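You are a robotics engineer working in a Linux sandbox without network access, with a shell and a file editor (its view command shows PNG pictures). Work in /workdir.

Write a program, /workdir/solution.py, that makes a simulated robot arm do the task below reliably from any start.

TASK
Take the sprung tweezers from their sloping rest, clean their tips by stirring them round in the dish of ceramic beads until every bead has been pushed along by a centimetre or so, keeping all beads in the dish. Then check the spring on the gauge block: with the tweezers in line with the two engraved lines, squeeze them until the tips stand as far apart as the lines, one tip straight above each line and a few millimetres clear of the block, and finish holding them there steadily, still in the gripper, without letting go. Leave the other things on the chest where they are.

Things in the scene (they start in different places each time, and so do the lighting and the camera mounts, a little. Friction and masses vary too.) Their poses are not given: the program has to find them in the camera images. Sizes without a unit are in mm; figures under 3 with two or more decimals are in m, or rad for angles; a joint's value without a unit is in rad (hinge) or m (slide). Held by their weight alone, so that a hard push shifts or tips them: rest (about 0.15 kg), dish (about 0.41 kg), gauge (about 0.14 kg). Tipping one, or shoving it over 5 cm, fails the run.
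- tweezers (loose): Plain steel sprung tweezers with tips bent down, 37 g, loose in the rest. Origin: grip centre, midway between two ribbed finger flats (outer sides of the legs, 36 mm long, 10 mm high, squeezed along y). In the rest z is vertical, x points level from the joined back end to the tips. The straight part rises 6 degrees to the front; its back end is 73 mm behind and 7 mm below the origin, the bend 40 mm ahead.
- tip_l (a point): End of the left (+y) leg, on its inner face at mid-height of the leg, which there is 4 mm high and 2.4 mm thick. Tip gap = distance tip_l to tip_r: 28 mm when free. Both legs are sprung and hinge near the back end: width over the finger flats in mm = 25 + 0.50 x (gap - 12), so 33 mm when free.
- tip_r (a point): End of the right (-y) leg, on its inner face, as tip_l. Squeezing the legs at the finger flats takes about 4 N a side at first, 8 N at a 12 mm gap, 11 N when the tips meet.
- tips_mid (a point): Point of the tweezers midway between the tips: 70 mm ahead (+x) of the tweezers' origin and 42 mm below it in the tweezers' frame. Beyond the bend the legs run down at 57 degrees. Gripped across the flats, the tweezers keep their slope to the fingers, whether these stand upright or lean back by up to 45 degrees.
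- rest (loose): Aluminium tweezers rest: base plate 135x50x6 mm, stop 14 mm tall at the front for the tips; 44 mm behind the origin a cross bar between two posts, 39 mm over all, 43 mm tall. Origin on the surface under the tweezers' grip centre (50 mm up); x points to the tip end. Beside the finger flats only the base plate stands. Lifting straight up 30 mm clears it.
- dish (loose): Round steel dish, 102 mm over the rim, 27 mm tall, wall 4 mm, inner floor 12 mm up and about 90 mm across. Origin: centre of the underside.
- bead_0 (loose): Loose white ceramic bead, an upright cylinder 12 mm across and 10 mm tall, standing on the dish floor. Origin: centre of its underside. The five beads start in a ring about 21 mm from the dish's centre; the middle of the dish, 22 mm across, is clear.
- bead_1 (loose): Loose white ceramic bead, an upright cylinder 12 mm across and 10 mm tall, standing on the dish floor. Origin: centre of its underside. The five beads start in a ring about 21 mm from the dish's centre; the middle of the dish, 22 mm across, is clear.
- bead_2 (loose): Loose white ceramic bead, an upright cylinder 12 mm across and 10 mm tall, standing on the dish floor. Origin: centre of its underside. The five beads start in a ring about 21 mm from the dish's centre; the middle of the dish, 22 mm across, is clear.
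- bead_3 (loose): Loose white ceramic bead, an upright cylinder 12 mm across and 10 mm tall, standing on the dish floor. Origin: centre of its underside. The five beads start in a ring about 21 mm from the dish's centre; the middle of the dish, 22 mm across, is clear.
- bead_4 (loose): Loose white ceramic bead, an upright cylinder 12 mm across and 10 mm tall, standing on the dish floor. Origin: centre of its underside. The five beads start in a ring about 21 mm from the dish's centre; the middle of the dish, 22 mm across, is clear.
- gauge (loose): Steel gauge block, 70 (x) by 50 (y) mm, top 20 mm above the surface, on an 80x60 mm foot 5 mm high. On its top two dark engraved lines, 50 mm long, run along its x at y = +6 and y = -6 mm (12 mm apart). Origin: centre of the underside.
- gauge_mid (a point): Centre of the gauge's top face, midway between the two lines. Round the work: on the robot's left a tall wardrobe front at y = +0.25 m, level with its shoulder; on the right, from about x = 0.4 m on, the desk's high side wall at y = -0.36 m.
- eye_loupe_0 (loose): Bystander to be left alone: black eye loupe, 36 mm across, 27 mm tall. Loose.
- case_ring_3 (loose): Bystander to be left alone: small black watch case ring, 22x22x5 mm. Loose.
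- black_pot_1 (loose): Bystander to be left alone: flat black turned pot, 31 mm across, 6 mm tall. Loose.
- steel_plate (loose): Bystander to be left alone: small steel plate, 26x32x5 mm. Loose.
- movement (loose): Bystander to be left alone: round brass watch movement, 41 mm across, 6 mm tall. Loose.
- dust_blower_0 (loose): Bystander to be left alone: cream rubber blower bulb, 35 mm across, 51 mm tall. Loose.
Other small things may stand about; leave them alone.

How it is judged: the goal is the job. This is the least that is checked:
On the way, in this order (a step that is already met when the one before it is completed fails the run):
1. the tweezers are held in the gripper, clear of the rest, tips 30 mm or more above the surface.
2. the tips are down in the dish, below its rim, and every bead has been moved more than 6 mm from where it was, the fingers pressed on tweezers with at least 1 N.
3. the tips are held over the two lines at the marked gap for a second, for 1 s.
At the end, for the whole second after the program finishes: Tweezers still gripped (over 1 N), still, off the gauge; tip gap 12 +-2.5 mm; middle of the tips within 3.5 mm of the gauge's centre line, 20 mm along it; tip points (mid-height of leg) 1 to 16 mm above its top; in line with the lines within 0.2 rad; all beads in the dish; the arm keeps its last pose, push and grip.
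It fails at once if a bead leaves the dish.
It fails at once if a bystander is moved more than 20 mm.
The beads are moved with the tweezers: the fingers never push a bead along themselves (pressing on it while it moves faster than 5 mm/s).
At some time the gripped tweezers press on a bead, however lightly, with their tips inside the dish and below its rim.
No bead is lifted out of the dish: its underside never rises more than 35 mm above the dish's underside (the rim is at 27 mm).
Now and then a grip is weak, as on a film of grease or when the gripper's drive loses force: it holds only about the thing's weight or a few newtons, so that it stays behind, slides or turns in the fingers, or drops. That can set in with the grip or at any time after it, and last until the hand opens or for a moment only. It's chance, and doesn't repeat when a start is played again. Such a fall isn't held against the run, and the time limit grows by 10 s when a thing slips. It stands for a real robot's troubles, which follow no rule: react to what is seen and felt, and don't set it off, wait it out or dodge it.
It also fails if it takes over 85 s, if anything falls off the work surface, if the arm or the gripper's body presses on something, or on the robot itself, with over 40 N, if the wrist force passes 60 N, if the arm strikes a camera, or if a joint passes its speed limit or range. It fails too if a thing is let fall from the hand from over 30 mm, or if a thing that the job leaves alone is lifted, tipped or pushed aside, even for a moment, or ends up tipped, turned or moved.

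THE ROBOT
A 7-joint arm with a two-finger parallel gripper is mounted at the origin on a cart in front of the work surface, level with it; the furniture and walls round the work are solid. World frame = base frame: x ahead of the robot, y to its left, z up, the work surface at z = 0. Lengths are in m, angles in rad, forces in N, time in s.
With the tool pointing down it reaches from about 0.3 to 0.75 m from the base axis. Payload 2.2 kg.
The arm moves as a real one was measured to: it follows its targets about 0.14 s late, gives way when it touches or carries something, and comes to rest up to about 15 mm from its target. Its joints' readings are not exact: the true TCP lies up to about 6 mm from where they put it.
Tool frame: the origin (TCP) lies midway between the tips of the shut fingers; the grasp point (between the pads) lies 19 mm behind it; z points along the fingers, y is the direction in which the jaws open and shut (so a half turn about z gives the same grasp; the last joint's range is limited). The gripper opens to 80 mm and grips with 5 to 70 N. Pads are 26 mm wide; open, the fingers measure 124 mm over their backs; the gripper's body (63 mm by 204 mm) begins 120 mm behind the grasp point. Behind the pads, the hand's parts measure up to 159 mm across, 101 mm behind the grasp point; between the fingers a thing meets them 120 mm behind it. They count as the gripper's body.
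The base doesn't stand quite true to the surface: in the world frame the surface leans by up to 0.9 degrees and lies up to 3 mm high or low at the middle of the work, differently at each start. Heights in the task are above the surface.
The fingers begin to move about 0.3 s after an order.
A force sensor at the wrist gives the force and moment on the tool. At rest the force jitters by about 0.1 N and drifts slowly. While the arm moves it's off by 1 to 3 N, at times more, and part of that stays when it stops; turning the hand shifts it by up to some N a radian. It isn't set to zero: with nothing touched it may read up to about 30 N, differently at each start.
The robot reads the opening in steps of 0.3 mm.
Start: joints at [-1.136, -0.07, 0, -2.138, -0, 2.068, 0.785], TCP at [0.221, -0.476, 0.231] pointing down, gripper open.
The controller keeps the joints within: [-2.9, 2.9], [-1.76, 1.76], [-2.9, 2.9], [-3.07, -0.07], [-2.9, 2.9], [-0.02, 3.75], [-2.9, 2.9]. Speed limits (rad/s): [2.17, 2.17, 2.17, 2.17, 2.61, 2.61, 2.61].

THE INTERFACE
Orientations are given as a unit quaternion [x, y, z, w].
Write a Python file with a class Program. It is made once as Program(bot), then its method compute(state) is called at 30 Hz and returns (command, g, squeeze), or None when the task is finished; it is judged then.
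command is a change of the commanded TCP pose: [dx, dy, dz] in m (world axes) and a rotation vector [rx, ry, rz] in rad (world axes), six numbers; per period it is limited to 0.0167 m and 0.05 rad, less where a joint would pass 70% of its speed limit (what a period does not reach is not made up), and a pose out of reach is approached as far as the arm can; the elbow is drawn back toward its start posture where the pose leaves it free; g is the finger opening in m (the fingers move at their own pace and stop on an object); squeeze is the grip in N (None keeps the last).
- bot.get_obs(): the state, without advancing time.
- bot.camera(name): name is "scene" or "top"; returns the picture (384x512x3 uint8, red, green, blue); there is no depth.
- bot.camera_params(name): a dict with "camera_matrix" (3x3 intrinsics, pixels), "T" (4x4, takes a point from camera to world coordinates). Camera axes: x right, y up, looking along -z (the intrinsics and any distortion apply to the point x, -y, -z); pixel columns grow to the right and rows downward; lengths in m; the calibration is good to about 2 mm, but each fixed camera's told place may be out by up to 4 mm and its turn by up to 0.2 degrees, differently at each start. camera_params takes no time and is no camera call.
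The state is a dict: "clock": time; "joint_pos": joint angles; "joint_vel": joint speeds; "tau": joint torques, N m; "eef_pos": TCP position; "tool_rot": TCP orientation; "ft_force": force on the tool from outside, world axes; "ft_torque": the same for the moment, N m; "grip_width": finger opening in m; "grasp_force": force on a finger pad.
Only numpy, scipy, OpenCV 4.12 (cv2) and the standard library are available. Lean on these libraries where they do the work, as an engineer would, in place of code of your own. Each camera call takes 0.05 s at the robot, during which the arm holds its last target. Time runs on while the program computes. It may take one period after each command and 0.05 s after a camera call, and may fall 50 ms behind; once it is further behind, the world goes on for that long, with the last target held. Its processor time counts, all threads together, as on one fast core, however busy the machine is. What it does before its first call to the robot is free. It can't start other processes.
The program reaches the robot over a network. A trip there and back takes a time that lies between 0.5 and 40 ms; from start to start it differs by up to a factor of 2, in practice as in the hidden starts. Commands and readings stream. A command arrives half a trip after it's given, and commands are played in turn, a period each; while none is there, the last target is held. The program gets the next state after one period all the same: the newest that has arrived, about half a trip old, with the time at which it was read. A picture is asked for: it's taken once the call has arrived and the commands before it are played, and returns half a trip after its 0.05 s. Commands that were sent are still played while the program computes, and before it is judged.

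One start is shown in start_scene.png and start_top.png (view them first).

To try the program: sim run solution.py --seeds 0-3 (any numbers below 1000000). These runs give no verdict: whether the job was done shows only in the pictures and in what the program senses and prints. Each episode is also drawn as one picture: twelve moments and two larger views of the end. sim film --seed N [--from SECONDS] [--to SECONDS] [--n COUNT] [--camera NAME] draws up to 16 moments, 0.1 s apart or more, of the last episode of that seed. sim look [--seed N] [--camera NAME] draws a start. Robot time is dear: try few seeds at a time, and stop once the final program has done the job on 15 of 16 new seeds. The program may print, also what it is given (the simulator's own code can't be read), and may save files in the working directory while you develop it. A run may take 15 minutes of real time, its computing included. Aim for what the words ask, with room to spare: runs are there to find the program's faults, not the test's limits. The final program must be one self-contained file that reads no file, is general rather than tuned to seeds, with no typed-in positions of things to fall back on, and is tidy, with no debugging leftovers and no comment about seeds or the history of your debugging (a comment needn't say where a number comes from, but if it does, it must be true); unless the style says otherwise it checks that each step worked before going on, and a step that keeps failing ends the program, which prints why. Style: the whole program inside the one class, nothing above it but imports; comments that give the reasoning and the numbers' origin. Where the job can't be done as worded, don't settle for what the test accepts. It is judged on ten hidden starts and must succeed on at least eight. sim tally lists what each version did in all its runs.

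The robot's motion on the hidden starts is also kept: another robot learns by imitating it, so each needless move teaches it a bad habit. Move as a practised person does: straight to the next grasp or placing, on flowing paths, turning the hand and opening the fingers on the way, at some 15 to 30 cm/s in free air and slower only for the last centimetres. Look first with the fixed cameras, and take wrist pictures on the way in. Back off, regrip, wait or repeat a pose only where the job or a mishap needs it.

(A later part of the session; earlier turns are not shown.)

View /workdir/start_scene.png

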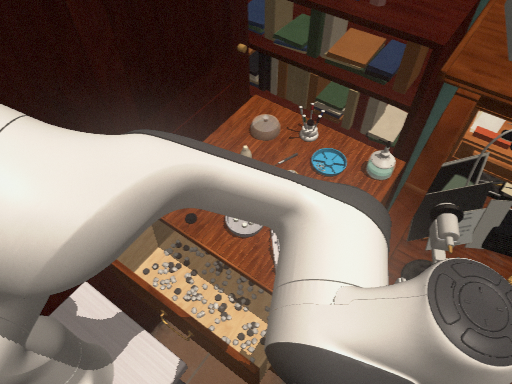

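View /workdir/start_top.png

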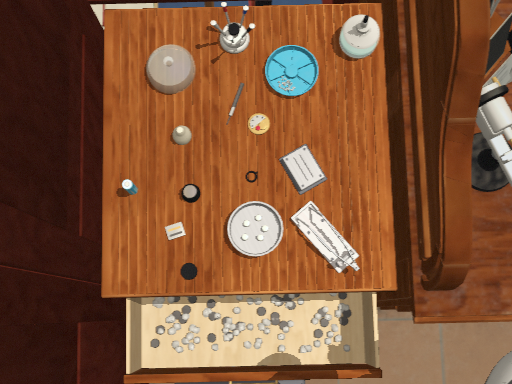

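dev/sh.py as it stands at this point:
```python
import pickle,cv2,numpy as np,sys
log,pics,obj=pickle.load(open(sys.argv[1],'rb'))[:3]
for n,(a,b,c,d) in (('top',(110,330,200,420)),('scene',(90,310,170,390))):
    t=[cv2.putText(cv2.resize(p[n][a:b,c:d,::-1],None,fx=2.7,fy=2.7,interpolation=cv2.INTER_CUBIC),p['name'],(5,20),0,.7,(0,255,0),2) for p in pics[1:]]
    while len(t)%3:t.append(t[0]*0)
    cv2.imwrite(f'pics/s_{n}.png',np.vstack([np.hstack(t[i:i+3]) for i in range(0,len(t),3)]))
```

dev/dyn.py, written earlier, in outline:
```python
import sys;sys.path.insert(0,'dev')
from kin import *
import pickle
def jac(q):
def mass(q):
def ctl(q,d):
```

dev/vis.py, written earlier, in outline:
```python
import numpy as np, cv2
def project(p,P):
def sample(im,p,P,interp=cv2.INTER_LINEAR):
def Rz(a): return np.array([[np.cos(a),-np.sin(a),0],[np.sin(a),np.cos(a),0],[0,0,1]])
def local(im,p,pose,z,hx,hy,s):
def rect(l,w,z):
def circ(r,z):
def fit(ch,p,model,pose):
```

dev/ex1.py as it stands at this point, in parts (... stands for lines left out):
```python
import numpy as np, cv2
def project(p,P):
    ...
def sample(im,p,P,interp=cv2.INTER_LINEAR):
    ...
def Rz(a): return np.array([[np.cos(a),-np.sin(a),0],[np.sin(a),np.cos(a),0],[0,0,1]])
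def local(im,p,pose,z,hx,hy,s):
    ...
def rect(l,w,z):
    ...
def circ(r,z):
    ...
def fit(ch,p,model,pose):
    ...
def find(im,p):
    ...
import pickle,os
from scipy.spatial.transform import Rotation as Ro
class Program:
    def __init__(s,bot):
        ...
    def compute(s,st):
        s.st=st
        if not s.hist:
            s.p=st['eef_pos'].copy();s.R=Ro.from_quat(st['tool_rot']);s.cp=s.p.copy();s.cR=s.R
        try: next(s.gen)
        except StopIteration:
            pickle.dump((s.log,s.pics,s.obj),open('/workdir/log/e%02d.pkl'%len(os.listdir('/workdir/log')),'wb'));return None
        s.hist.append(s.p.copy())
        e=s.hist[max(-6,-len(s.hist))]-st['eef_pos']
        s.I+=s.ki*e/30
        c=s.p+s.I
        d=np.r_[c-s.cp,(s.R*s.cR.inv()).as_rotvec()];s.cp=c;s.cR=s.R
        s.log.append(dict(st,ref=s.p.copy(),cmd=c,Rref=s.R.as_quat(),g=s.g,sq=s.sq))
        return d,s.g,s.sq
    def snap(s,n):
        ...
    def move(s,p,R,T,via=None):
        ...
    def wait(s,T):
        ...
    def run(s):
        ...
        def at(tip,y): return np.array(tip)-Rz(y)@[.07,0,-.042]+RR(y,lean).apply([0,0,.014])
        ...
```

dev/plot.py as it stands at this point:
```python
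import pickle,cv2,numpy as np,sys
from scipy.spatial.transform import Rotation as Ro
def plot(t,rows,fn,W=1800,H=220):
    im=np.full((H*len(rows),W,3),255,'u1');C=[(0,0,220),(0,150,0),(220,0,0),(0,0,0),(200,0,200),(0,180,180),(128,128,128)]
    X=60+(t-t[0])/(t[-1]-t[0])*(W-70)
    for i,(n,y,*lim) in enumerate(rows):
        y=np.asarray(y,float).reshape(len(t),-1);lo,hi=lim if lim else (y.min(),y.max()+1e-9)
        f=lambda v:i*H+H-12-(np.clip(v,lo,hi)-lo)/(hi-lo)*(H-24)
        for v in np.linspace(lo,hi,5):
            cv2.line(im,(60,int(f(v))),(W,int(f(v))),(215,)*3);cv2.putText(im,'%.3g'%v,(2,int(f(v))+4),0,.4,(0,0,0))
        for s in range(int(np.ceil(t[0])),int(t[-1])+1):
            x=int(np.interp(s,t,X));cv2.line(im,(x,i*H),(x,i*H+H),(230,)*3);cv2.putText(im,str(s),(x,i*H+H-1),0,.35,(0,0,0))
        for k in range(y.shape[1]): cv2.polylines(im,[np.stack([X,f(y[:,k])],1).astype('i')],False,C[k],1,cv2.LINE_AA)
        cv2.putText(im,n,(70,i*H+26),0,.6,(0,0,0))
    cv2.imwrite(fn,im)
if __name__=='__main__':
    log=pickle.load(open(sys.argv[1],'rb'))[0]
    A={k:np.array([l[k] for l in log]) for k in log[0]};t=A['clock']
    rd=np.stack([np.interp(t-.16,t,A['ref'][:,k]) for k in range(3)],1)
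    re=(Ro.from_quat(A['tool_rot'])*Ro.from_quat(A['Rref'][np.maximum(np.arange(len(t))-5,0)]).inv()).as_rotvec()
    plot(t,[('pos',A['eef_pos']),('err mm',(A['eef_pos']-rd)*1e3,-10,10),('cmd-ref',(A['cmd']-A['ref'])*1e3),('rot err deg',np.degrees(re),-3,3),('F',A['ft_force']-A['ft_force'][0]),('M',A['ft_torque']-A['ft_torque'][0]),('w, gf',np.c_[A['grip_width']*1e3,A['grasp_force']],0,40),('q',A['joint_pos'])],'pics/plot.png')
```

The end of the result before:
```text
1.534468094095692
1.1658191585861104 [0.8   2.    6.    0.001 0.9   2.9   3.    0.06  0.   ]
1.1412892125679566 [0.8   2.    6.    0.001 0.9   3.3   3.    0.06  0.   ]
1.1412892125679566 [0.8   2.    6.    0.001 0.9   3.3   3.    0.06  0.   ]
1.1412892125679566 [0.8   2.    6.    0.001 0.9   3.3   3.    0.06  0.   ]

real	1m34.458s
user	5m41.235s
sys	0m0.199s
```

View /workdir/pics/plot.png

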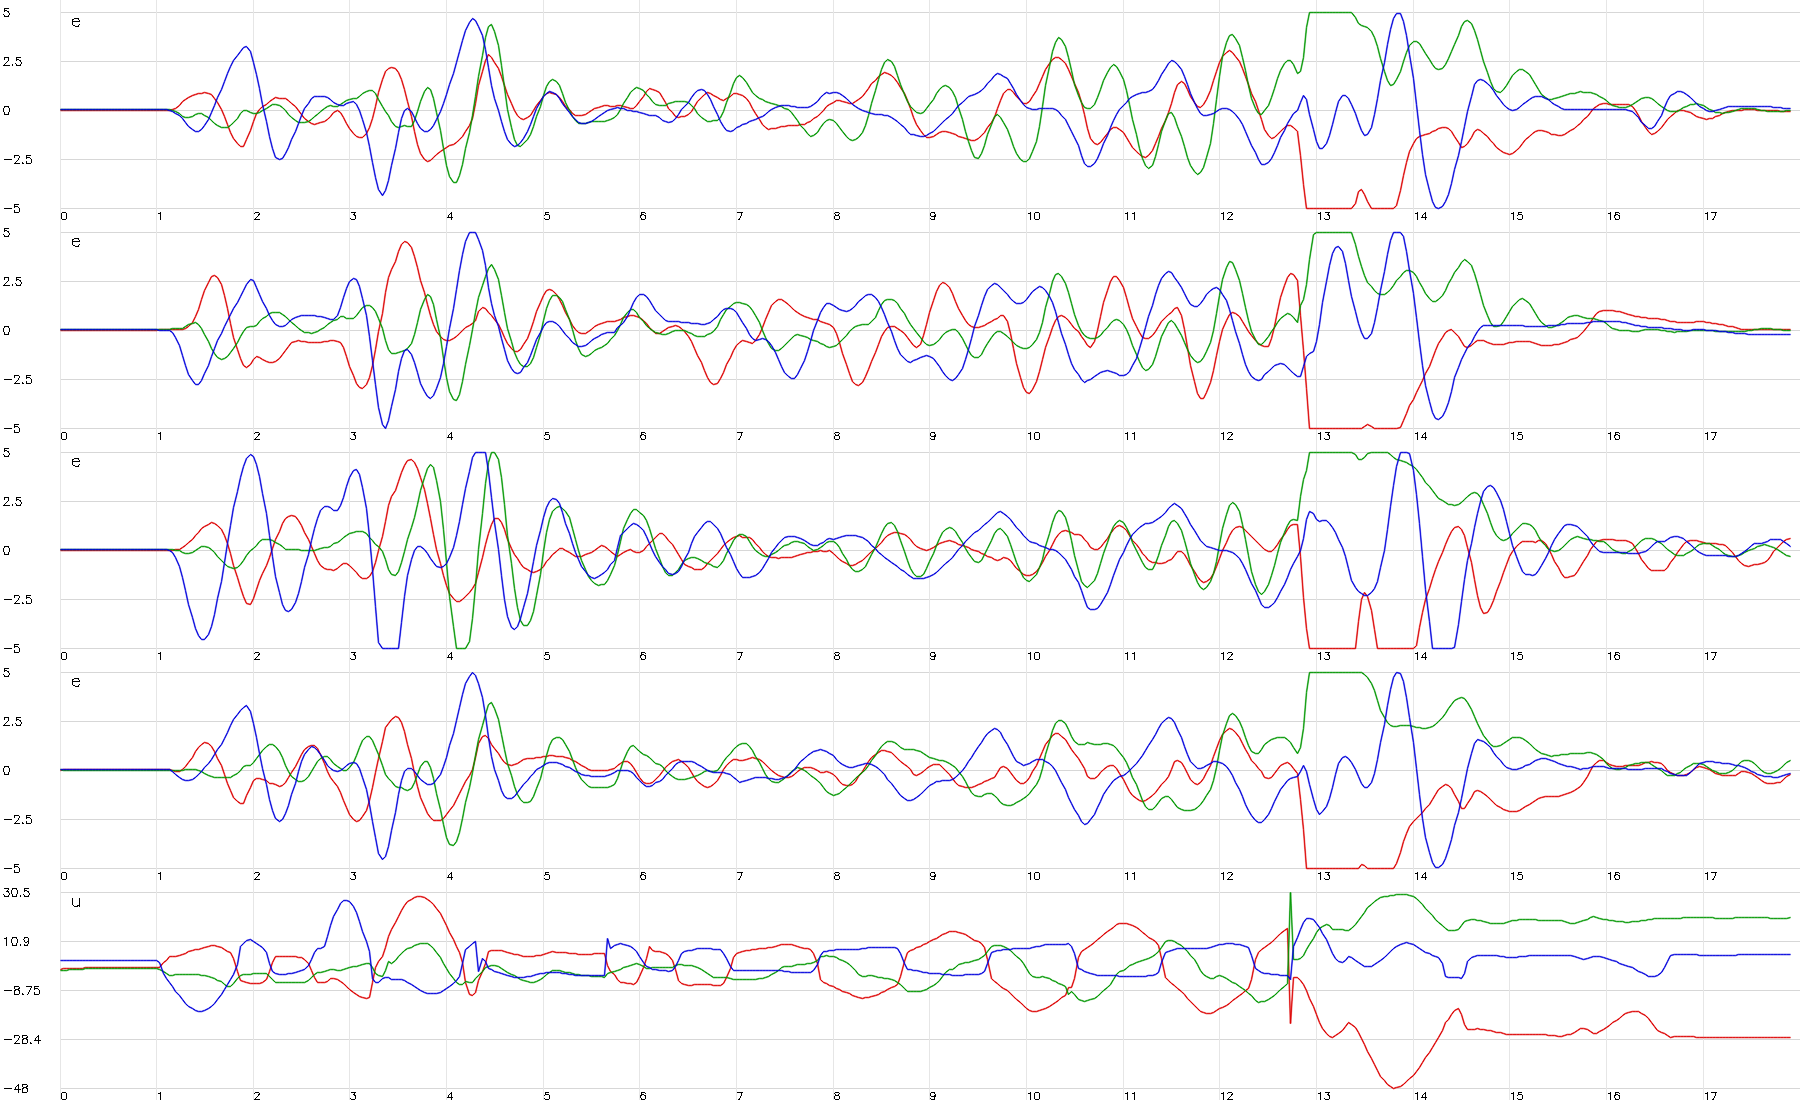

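```bash
cd /workdir; cat > dev/core.txt <<'E'
import numpy as np, cv2, pickle, os
from scipy.spatial.transform import Rotation
from math import comb
class Program:
    DH = ((0, .333, 0), (0, 0, -1), (0, .316, 1), (.0825, 0, 1), (-.0825, .384, -1), (0, 0, 1), (.088, 0, 1))
    def __init__(self,bot):
        self.bot=bot;self.gen=self.run();self.log=[];self.pics=[];self.g=.08;self.sq=20;self.past=None
    def compute(self,st):
        self.st=st
        if self.past is None:
            self.pos=st['eef_pos'].copy();self.rot=Rotation.from_quat(st['tool_rot']).as_matrix()
            self.past=[(self.pos,self.rot)]*6;self.sent=self.past[0];self.q0=st['joint_pos'].copy()
            self.slide=np.zeros(7);self.I=np.zeros(6);self.vel=np.zeros(6);self.acc=np.zeros(6)
        try: next(self.gen)
        except StopIteration:
            pickle.dump((self.log,self.pics,self.obj),open('/workdir/log/e%02d.pkl'%len(os.listdir('/workdir/log')),'wb'));return None
        d=self.track()
        self.log.append(dict(st,ref=self.pos.copy(),cmd=self.sent[0],Rref=Rotation.from_matrix(self.rot).as_quat(),Rcmd=Rotation.from_matrix(self.sent[1]).as_quat(),g=self.g,sq=self.sq,err=self.err))
        return d,self.g,self.sq
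    def jacobian(self):
        T=np.eye(4);F=[]
        for (a,d,s),q in zip(self.DH,self.st['joint_pos']):
            ca,c,n=1-abs(s),np.cos(q),np.sin(q)
            T=T@np.array([[c,-n,0,a],[n*ca,c*ca,-s,-s*d],[n*s,c*s,ca,ca*d],[0,0,0,1]]);F.append(T)
        F=np.array(F);return np.r_[np.cross(F[:,:3,2],self.st['eef_pos']-F[:,:3,3]).T,F[:,:3,2].T]
    def track(s):
        st=s.st;J=s.jacobian();Ji=np.linalg.pinv(J);p,R=s.pos,s.rot
        df=lambda a,b:np.r_[a[0]-b[0],Rotation.from_matrix(a[1]@b[1].T).as_rotvec()]
        v=df((p,R),s.past[-1])*30;s.acc+=.5*(np.clip((v-s.vel)*30,-1,1)-s.acc);a=s.acc;s.vel=v;s.past=s.past[1:]+[(p.copy(),R)]
        x=(st['eef_pos'],Rotation.from_quat(st['tool_rot']).as_matrix());e=df(s.past[-4],x);s.err=e
        qd=Ji@v+.6*(np.eye(7)-Ji@J)@(np.array([0,1,1,1,1,1,0])*(s.q0-st['joint_pos']))
        s.slide=np.clip(s.slide+(qd+Ji@(5*e+.05*a))/30/.0015,-1,1)
        s.I+=2*np.clip(e,-.004,.004)/30
        Jp=J[:3].T@J[:3]
        K=np.diag([47,22,42,10.5,38,28,11])+180*Jp;D=np.diag([4.9,3.8,3.7,2.1,3.5,2.2,1.1])+19*Jp
        tq=D@qd+3*J[:3].T@a[:3]+.9*np.array([.6,.66,.2,.56,.94,.46,.3])*s.slide+[-.3,-.5,-.07,.23,0,0,0]
        o=J@np.linalg.solve(K,tq)+.6*e+s.I
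        d=df((p+o[:3],Rotation.from_rotvec(o[3:]).as_matrix()@R),s.sent)
        d/=max(1,np.abs(Ji@d).max()/.046,np.linalg.norm(d[:3])/.016,np.linalg.norm(d[3:])/.048)
        s.sent=(s.sent[0]+d[:3],Rotation.from_rotvec(d[3:]).as_matrix()@s.sent[1])
        return d
    def snap(s,n):
        s.pics.append(dict(name=n,st=s.st,top=s.bot.camera('top'),scene=s.bot.camera('scene'),top_p=s.bot.camera_params('top'),scene_p=s.bot.camera_params('scene')))
        s.pics[-1]['st2']=s.bot.get_obs()
    def move(s,pts,R,T):
        pts=np.array([s.pos]+list(pts));R0=s.rot;rv=Rotation.from_matrix(R@R0.T).as_rotvec();n=int(T*30);m=len(pts)-1
        for i in range(1,n+1):
            u=i/n;u=u**3*(10-15*u+6*u*u)
            s.pos=sum(comb(m,k)*u**k*(1-u)**(m-k)*pts[k] for k in range(m+1));s.rot=Rotation.from_rotvec(rv*u).as_matrix()@R0
            yield
    def wait(s,T):
        for i in range(int(T*30)): yield
    def touch(s):
        F=[]
        for i in range(80):
            s.pos=s.pos-[0,0,.0005*min(1,(i+1)/4)];yield
            F.append(s.st['ft_force'][2])
            if i>8 and min(F[-2:])-np.median(F[:-2])>1.3: break
        print('touch',s.st['clock'],s.st['eef_pos'][2]);return s.st['eef_pos'][2]
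    def run(s):
        s.snap('start');b,_=find(s.pics[0]['top'],s.pics[0]['top_p'])
        s.obj=o={k:v[0][0] for k,v in b.items()}
        y=o['rest'][2];G=np.r_[o['rest'][:2],.05]+Rz(y)@[-.01,0,0];yg=o['gauge'][2]
        def lim(yy,a): return min((yy+.345-.047)/(.37*np.sin(a)),(yy+.345-.102*np.cos(a)-.02*np.sin(a))/(.186*np.sin(a)))
        lean=np.arcsin(min(np.sin(np.radians(32)),lim(G[1],y),lim(o['gauge'][1]-.07*np.sin(yg),yg)));o['lean']=lean;print('lean',np.degrees(lean),o)
        RR=lambda y:Rotation.from_euler('ZYX',[y,-lean,np.pi]).as_matrix()
        R=RR(y);tcp=G+R[:,2]*.016;up=np.array([0,0,1.])
        s.g=.065
        yield from s.move([s.pos+[0,.2,0],tcp+[-.08,.03,.13],tcp+up*.05,tcp],R,2.8)
        yield from s.wait(.4);s.snap('at');o['G']=G
        if SWEEP:
            for w in np.r_[np.arange(.037,.014,-.0005),np.arange(.014,.03,.001)]:
                s.g=w;yield from s.wait(.14)
        s.g=0;s.sq=30;yield from s.wait(.8)
        def at(tip,y): return np.array(tip)-Rz(y)@[.07,0,-.042]+RR(y)[:,2]*.016
        yd=min(y,yg) if o['dish'][1]>-.1 else .35
        d=at([*o['dish'][:2],.026],yd)
        yield from s.move([tcp+up*.08,d+up*.06,d],RR(yd),1.7);yield from s.wait(.2);s.snap('dish')
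        z=yield from s.touch();print('floor',z-(d[2]-.026+.013))
        c=np.r_[d[:2],z+.003];yield from s.move([c],s.rot,.35)
        n=190
        for i in range(1,n+1):
            u=i/n;k=.1;w=(u*u/(2*k) if u<k else 1-k-(1-u)**2/(2*k) if u>1-k else u-k/2)/(1-k)
            turns=3.25*w;r=np.interp(turns,[0,.35,2.25],[0,.0155,.025]);a=2*np.pi*(turns-3.25)+np.pi
            s.pos=c+Rz(yd)@[.9*r*np.cos(a)+.08*r,r*np.sin(a),0];yield
        yield from s.wait(.1);s.snap('stirred')
        e=at([*o['gauge'][:2],.034],yg);m=(s.pos+e)/2;m[2]=e[2]+.012
        yield from s.move([s.pos+up*.04,m],RR(yg),1);yield from s.wait(.3);s.snap('mid')
        yield from s.move([e+up*.015,e],RR(yg),.9);yield from s.wait(.2);s.snap('gauge0')
        z=yield from s.touch();print('top',z-(e[2]-.034+.021))
        s.g=.028;yield from s.move([np.r_[e[:2],z+.005]],s.rot,.5);yield from s.wait(.3);s.snap('wide')
        s.g=.0247;yield from s.wait(1.5);s.snap('end')
E
(sed '/^if __name__/,$d' dev/vis.py; echo SWEEP=1; cat dev/core.txt) > dev/ex2.py; sim run dev/ex2.py --seeds 5-5; sed -i 's/^SWEEP=1/SWEEP=0/' dev/ex2.py;  sim run dev/ex2.py --seeds 8-8
sed -i "s/(A\['eef_pos'\]-rd)\*1e3,-10,10/-A['err'][:,:3]*1e3,-6,6/" dev/plot.py; python3 dev/plot.py log/e02.pkl; python3 dev/sh.py log/e01.pkl
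python3 -c "
import pickle
l=pickle.load(open('log/e01.pkl','rb'))[0]
print([(round(x['g']*1e3,1),round(x['grip_width']*1e3,1),round(x['grasp_force'],2)) for x in l[100:370:4]])"
```

View /workdir/pics/plot.png

View /workdir/pics/s_top.png

```text
seed 5: ran (30.61 s)
  peaks (forces smoothed over 0.04 s; joint_speed as a share of its limit): {'wrist_N': 2.52, 'joint_speed': 0.7}
  printed:
    lean 32.0 {'rest': array([ 0.48057322, -0.17979283,  0.45655586]), 'gauge': array([ 0.60582558, -0.13509598,  0.51647825]), 'dish': array([ 4.81041887e-01, -5.37989991e-02, -1.98758038e-20]), 'lean': np.float64(0.5585053606381855)}
    touch 15.8083 0.04051311617203286
    floor -0.0009181142894643252
    touch 26.7 0.046879565064094665
    top -0.002551665397402529
seed 5 drawn, picture: /workdir/pics/film_14_5.png
1 run
seed 8: ran (22.29 s)
  peaks (forces smoothed over 0.04 s; joint_speed as a share of its limit): {'wrist_N': 2.22, 'joint_speed': 0.67}
  printed:
    lean 30.931957363166674 {'rest': array([ 0.4631182 , -0.1750092 ,  0.66159817]), 'gauge': array([ 0.60912188, -0.15143397,  0.52834602]), 'dish': array([ 0.51385774, -0.05404328,  1.57079631]), 'lean': np.float64(0.5398645000737619)}
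    touch 7.5 0.0395334032714992
    floor -0.0017421433064417347
    touch 18.4083 0.04597775727183936
    top -0.003297789306101577
seed 8 drawn, picture: /workdir/pics/film_15_8.png
1 run
[(np.float64(36.5), 65.0, 0.0), (np.float64(36.0), 65.0, 0.0), (np.float64(35.5), 61.1, 0.0), (np.float64(35.0), 48.6, 0.0), (np.float64(34.5), 37.5, 0.01), (np.float64(34.0), 35.8, 0.05), (np.float64(33.5), 35.2, 0.12), (np.float64(33.0), 34.6, 0.11), (np.float64(32.5), 34.1, 0.4), (np.float64(32.0), 33.5, 1.07), (np.float64(31.5), 33.2, 2.06), (np.float64(31.0), 32.7, 3.4), (np.float64(30.5), 32.1, 3.69), (np.float64(30.0), 31.8, 3.97), (np.float64(29.5), 31.2, 4.19), (np.float64(29.0), 30.7, 4.41), (np.float64(28.5), 30.1, 4.64), (np.float64(28.0), 29.8, 4.88), (np.float64(27.5), 29.3, 5.12), (np.float64(27.0), 28.7, 5.35), (np.float64(26.5), 28.1, 5.61), (np.float64(26.0), 27.8, 5.87), (np.float64(25.5), 27.3, 6.14), (np.float64(25.0), 26.7, 6.42), (np.float64(24.5), 26.1, 6.7), (np.float64(24.0), 25.8, 6.98), (np.float64(23.5), 25.3, 7.26), (np.float64(23.0), 24.7, 7.54), (np.float64(22.5), 24.4, 7.81), (np.float64(22.0), 23.9, 8.09), (np.float64(21.5), 23.3, 8.37), (np.float64(21.0), 22.7, 8.64), (np.float64(20.5), 22.4, 8.94), (np.float64(20.0), 21.9, 9.26), (np.float64(19.5), 21.3, 9.59), (np.float64(19.0), 20.7, 9.92), (np.float64(18.5), 20.4, 10.27), (np.float64(18.0), 19.9, 10.67), (np.float64(17.5), 19.3, 11.1), (np.float64(17.0), 18.7, 11.52), (np.float64(16.5), 18.5, 12.03), (np.float64(16.0), 17.9, 16.41), (np.float64(15.5), 17.6, 19.94), (np.float64(15.0), 17.6, 19.94), (np.float64(14.5), 17.6, 19.94), (np.float64(14.0), 17.6, 19.94), (np.float64(15.0), 17.6, 19.94), (np.float64(16.0), 17.6, 19.94), (np.float64(17.0), 17.6, 19.94), (np.float64(18.0), 17.6, 19.94), (np.float64(19.0), 17.6, 19.94), (np.float64(20.0), 17.6, 19.94), (np.float64(21.0), 18.2, 13.37), (np.float64(22.0), 19.0, 11.24), (np.float64(23.0), 20.2, 10.4), (np.float64(24.0), 21.0, 9.68), (np.float64(25.0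), 21.9, 9.04), (np.float64(26.0), 23.0, 8.44), (np.float64(27.0), 23.9, 7.89), (np.float64(28.0), 25.0, 7.35), (np.float64(29.0), 25.8, 6.8), (0.0, 27.0, 6.25), (0.0, 27.8, 5.72), (0.0, 29.0, 5.22), (0.0, 25.0, 7.52), (0.0, 17.0, 29.91), (0.0, 17.0, 29.91), (0.0, 17.0, 29.91)]
```

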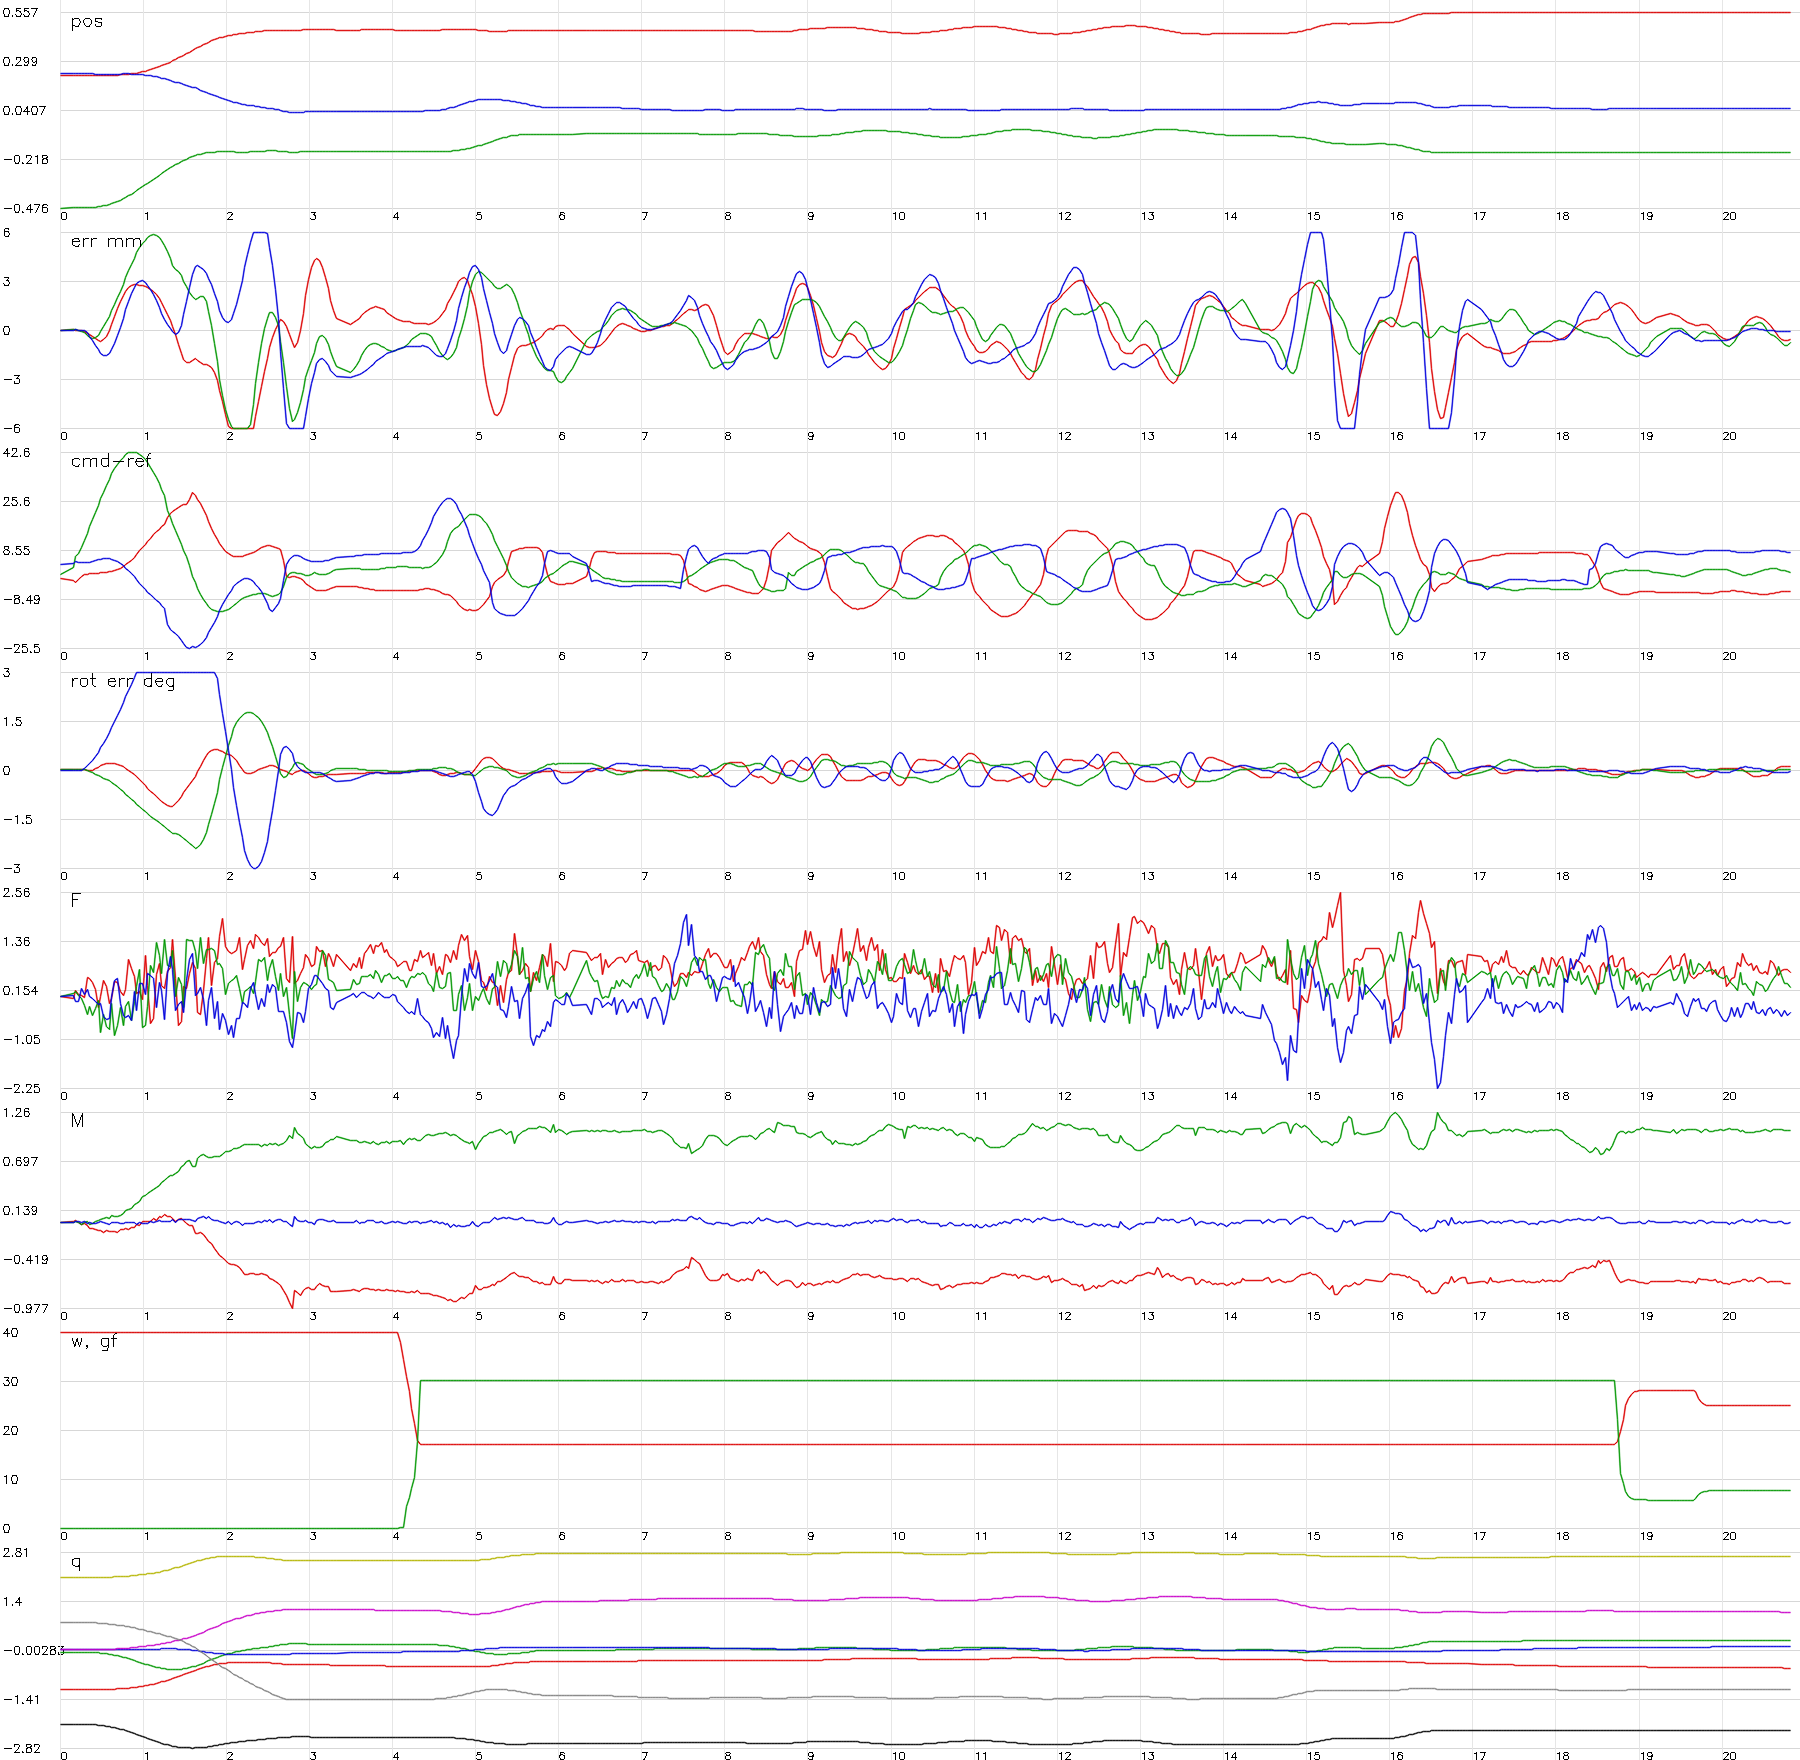

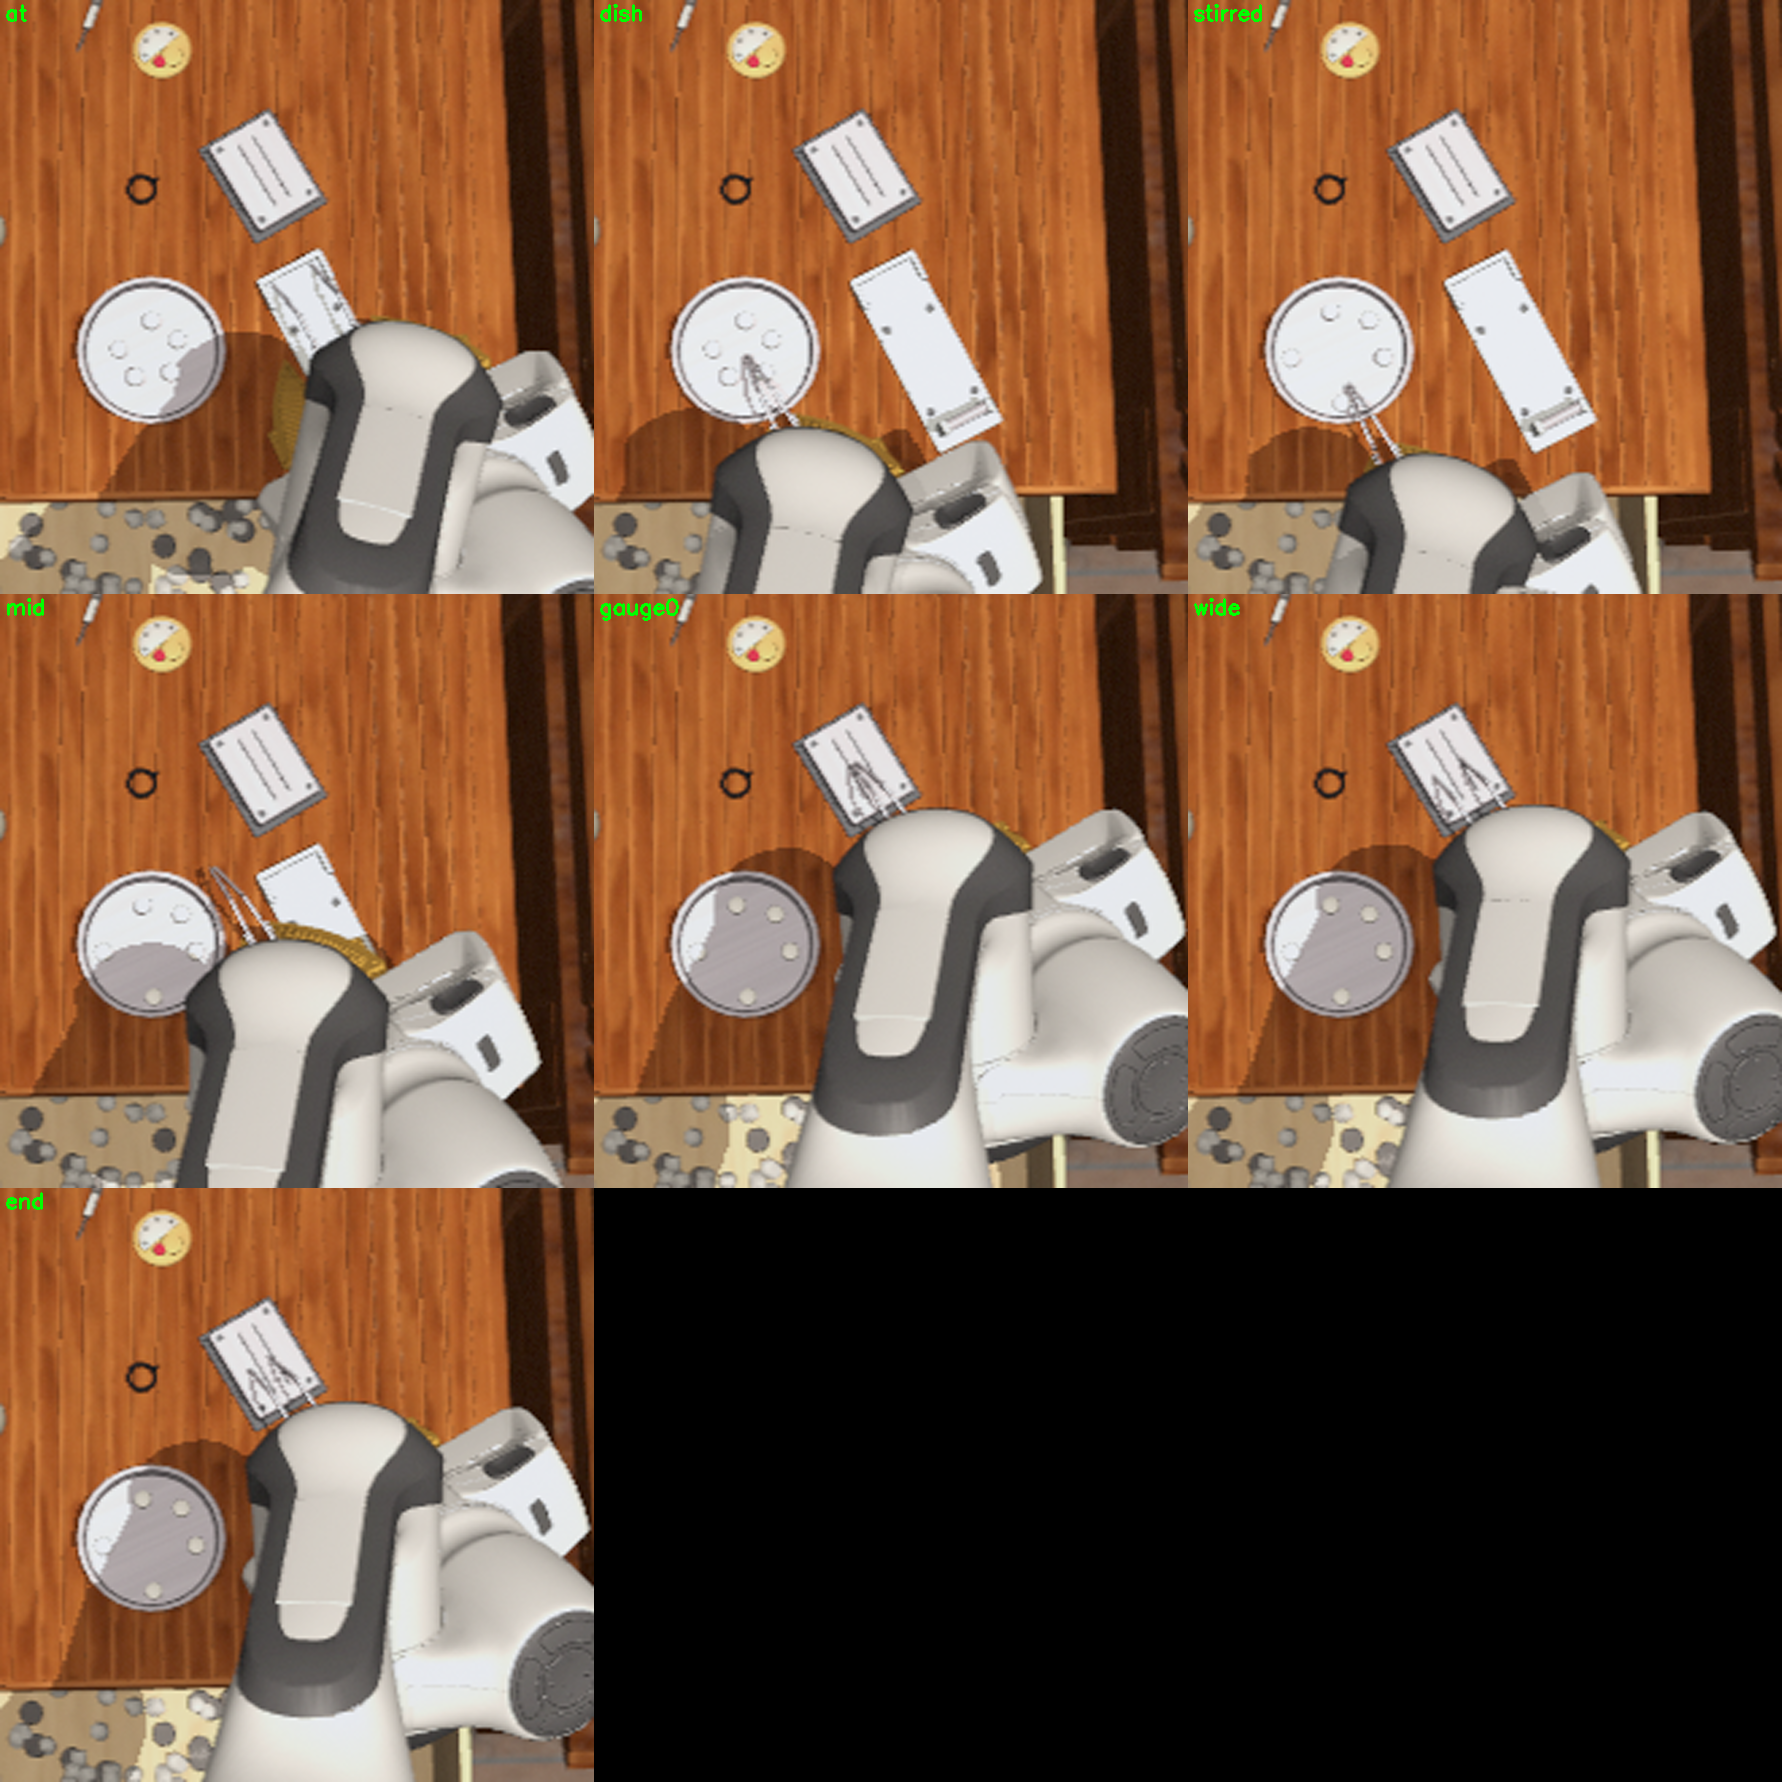

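```bash
cd /workdir/dev; cat > occ.py <<'E'
from dyn import *
from vis import *
# spheres in link frames: (frame index, centre, radius)
SP=[(5,(0,0,-.075),.045),(5,(0,0,-.04),.052),(5,(0,0,.0),.053),(5,(.088,0,0),.048),(6,(0,0,-.04),.045),(6,(0,0,.05),.046),(6,(0,0,.1),.046)]
def sph(q,sg=1):
    Ts=fk(q,L,True)[1];return [(Ts[i][:3,:3]@c+Ts[i][:3,3],r) for i,c,r in SP]
if __name__=='__main__':
  t=[]
  for f,ns in (('e00',(1,3,8,10)),('e01',(1,2,5)),('e02',(1,2,4,5,7))):
    log,pics,o=pickle.load(open(f'../log/{f}.pkl','rb'))
    for n in ns:
        p=pics[n];im=cv2.resize(p['top'][:,:,::-1],None,fx=2,fy=2,interpolation=cv2.INTER_CUBIC)
        for k,(c,r) in enumerate(sph(p['st']['joint_pos'])):
            uv=project(p['top_p'],c)*2+.5;cv2.circle(im,tuple(uv.astype(int)),int(r*2*734/np.linalg.norm(c-p['top_p']['T'][:3,3])),(0,255,0) if k else (0,0,255),1)
        t.append(im[230:700,400:880])
  cv2.imwrite('../pics/z.png',np.vstack([np.hstack(t[i:i+4]) for i in (0,4,8)]))
E
python3 occ.py
```

View /workdir/pics/z.png

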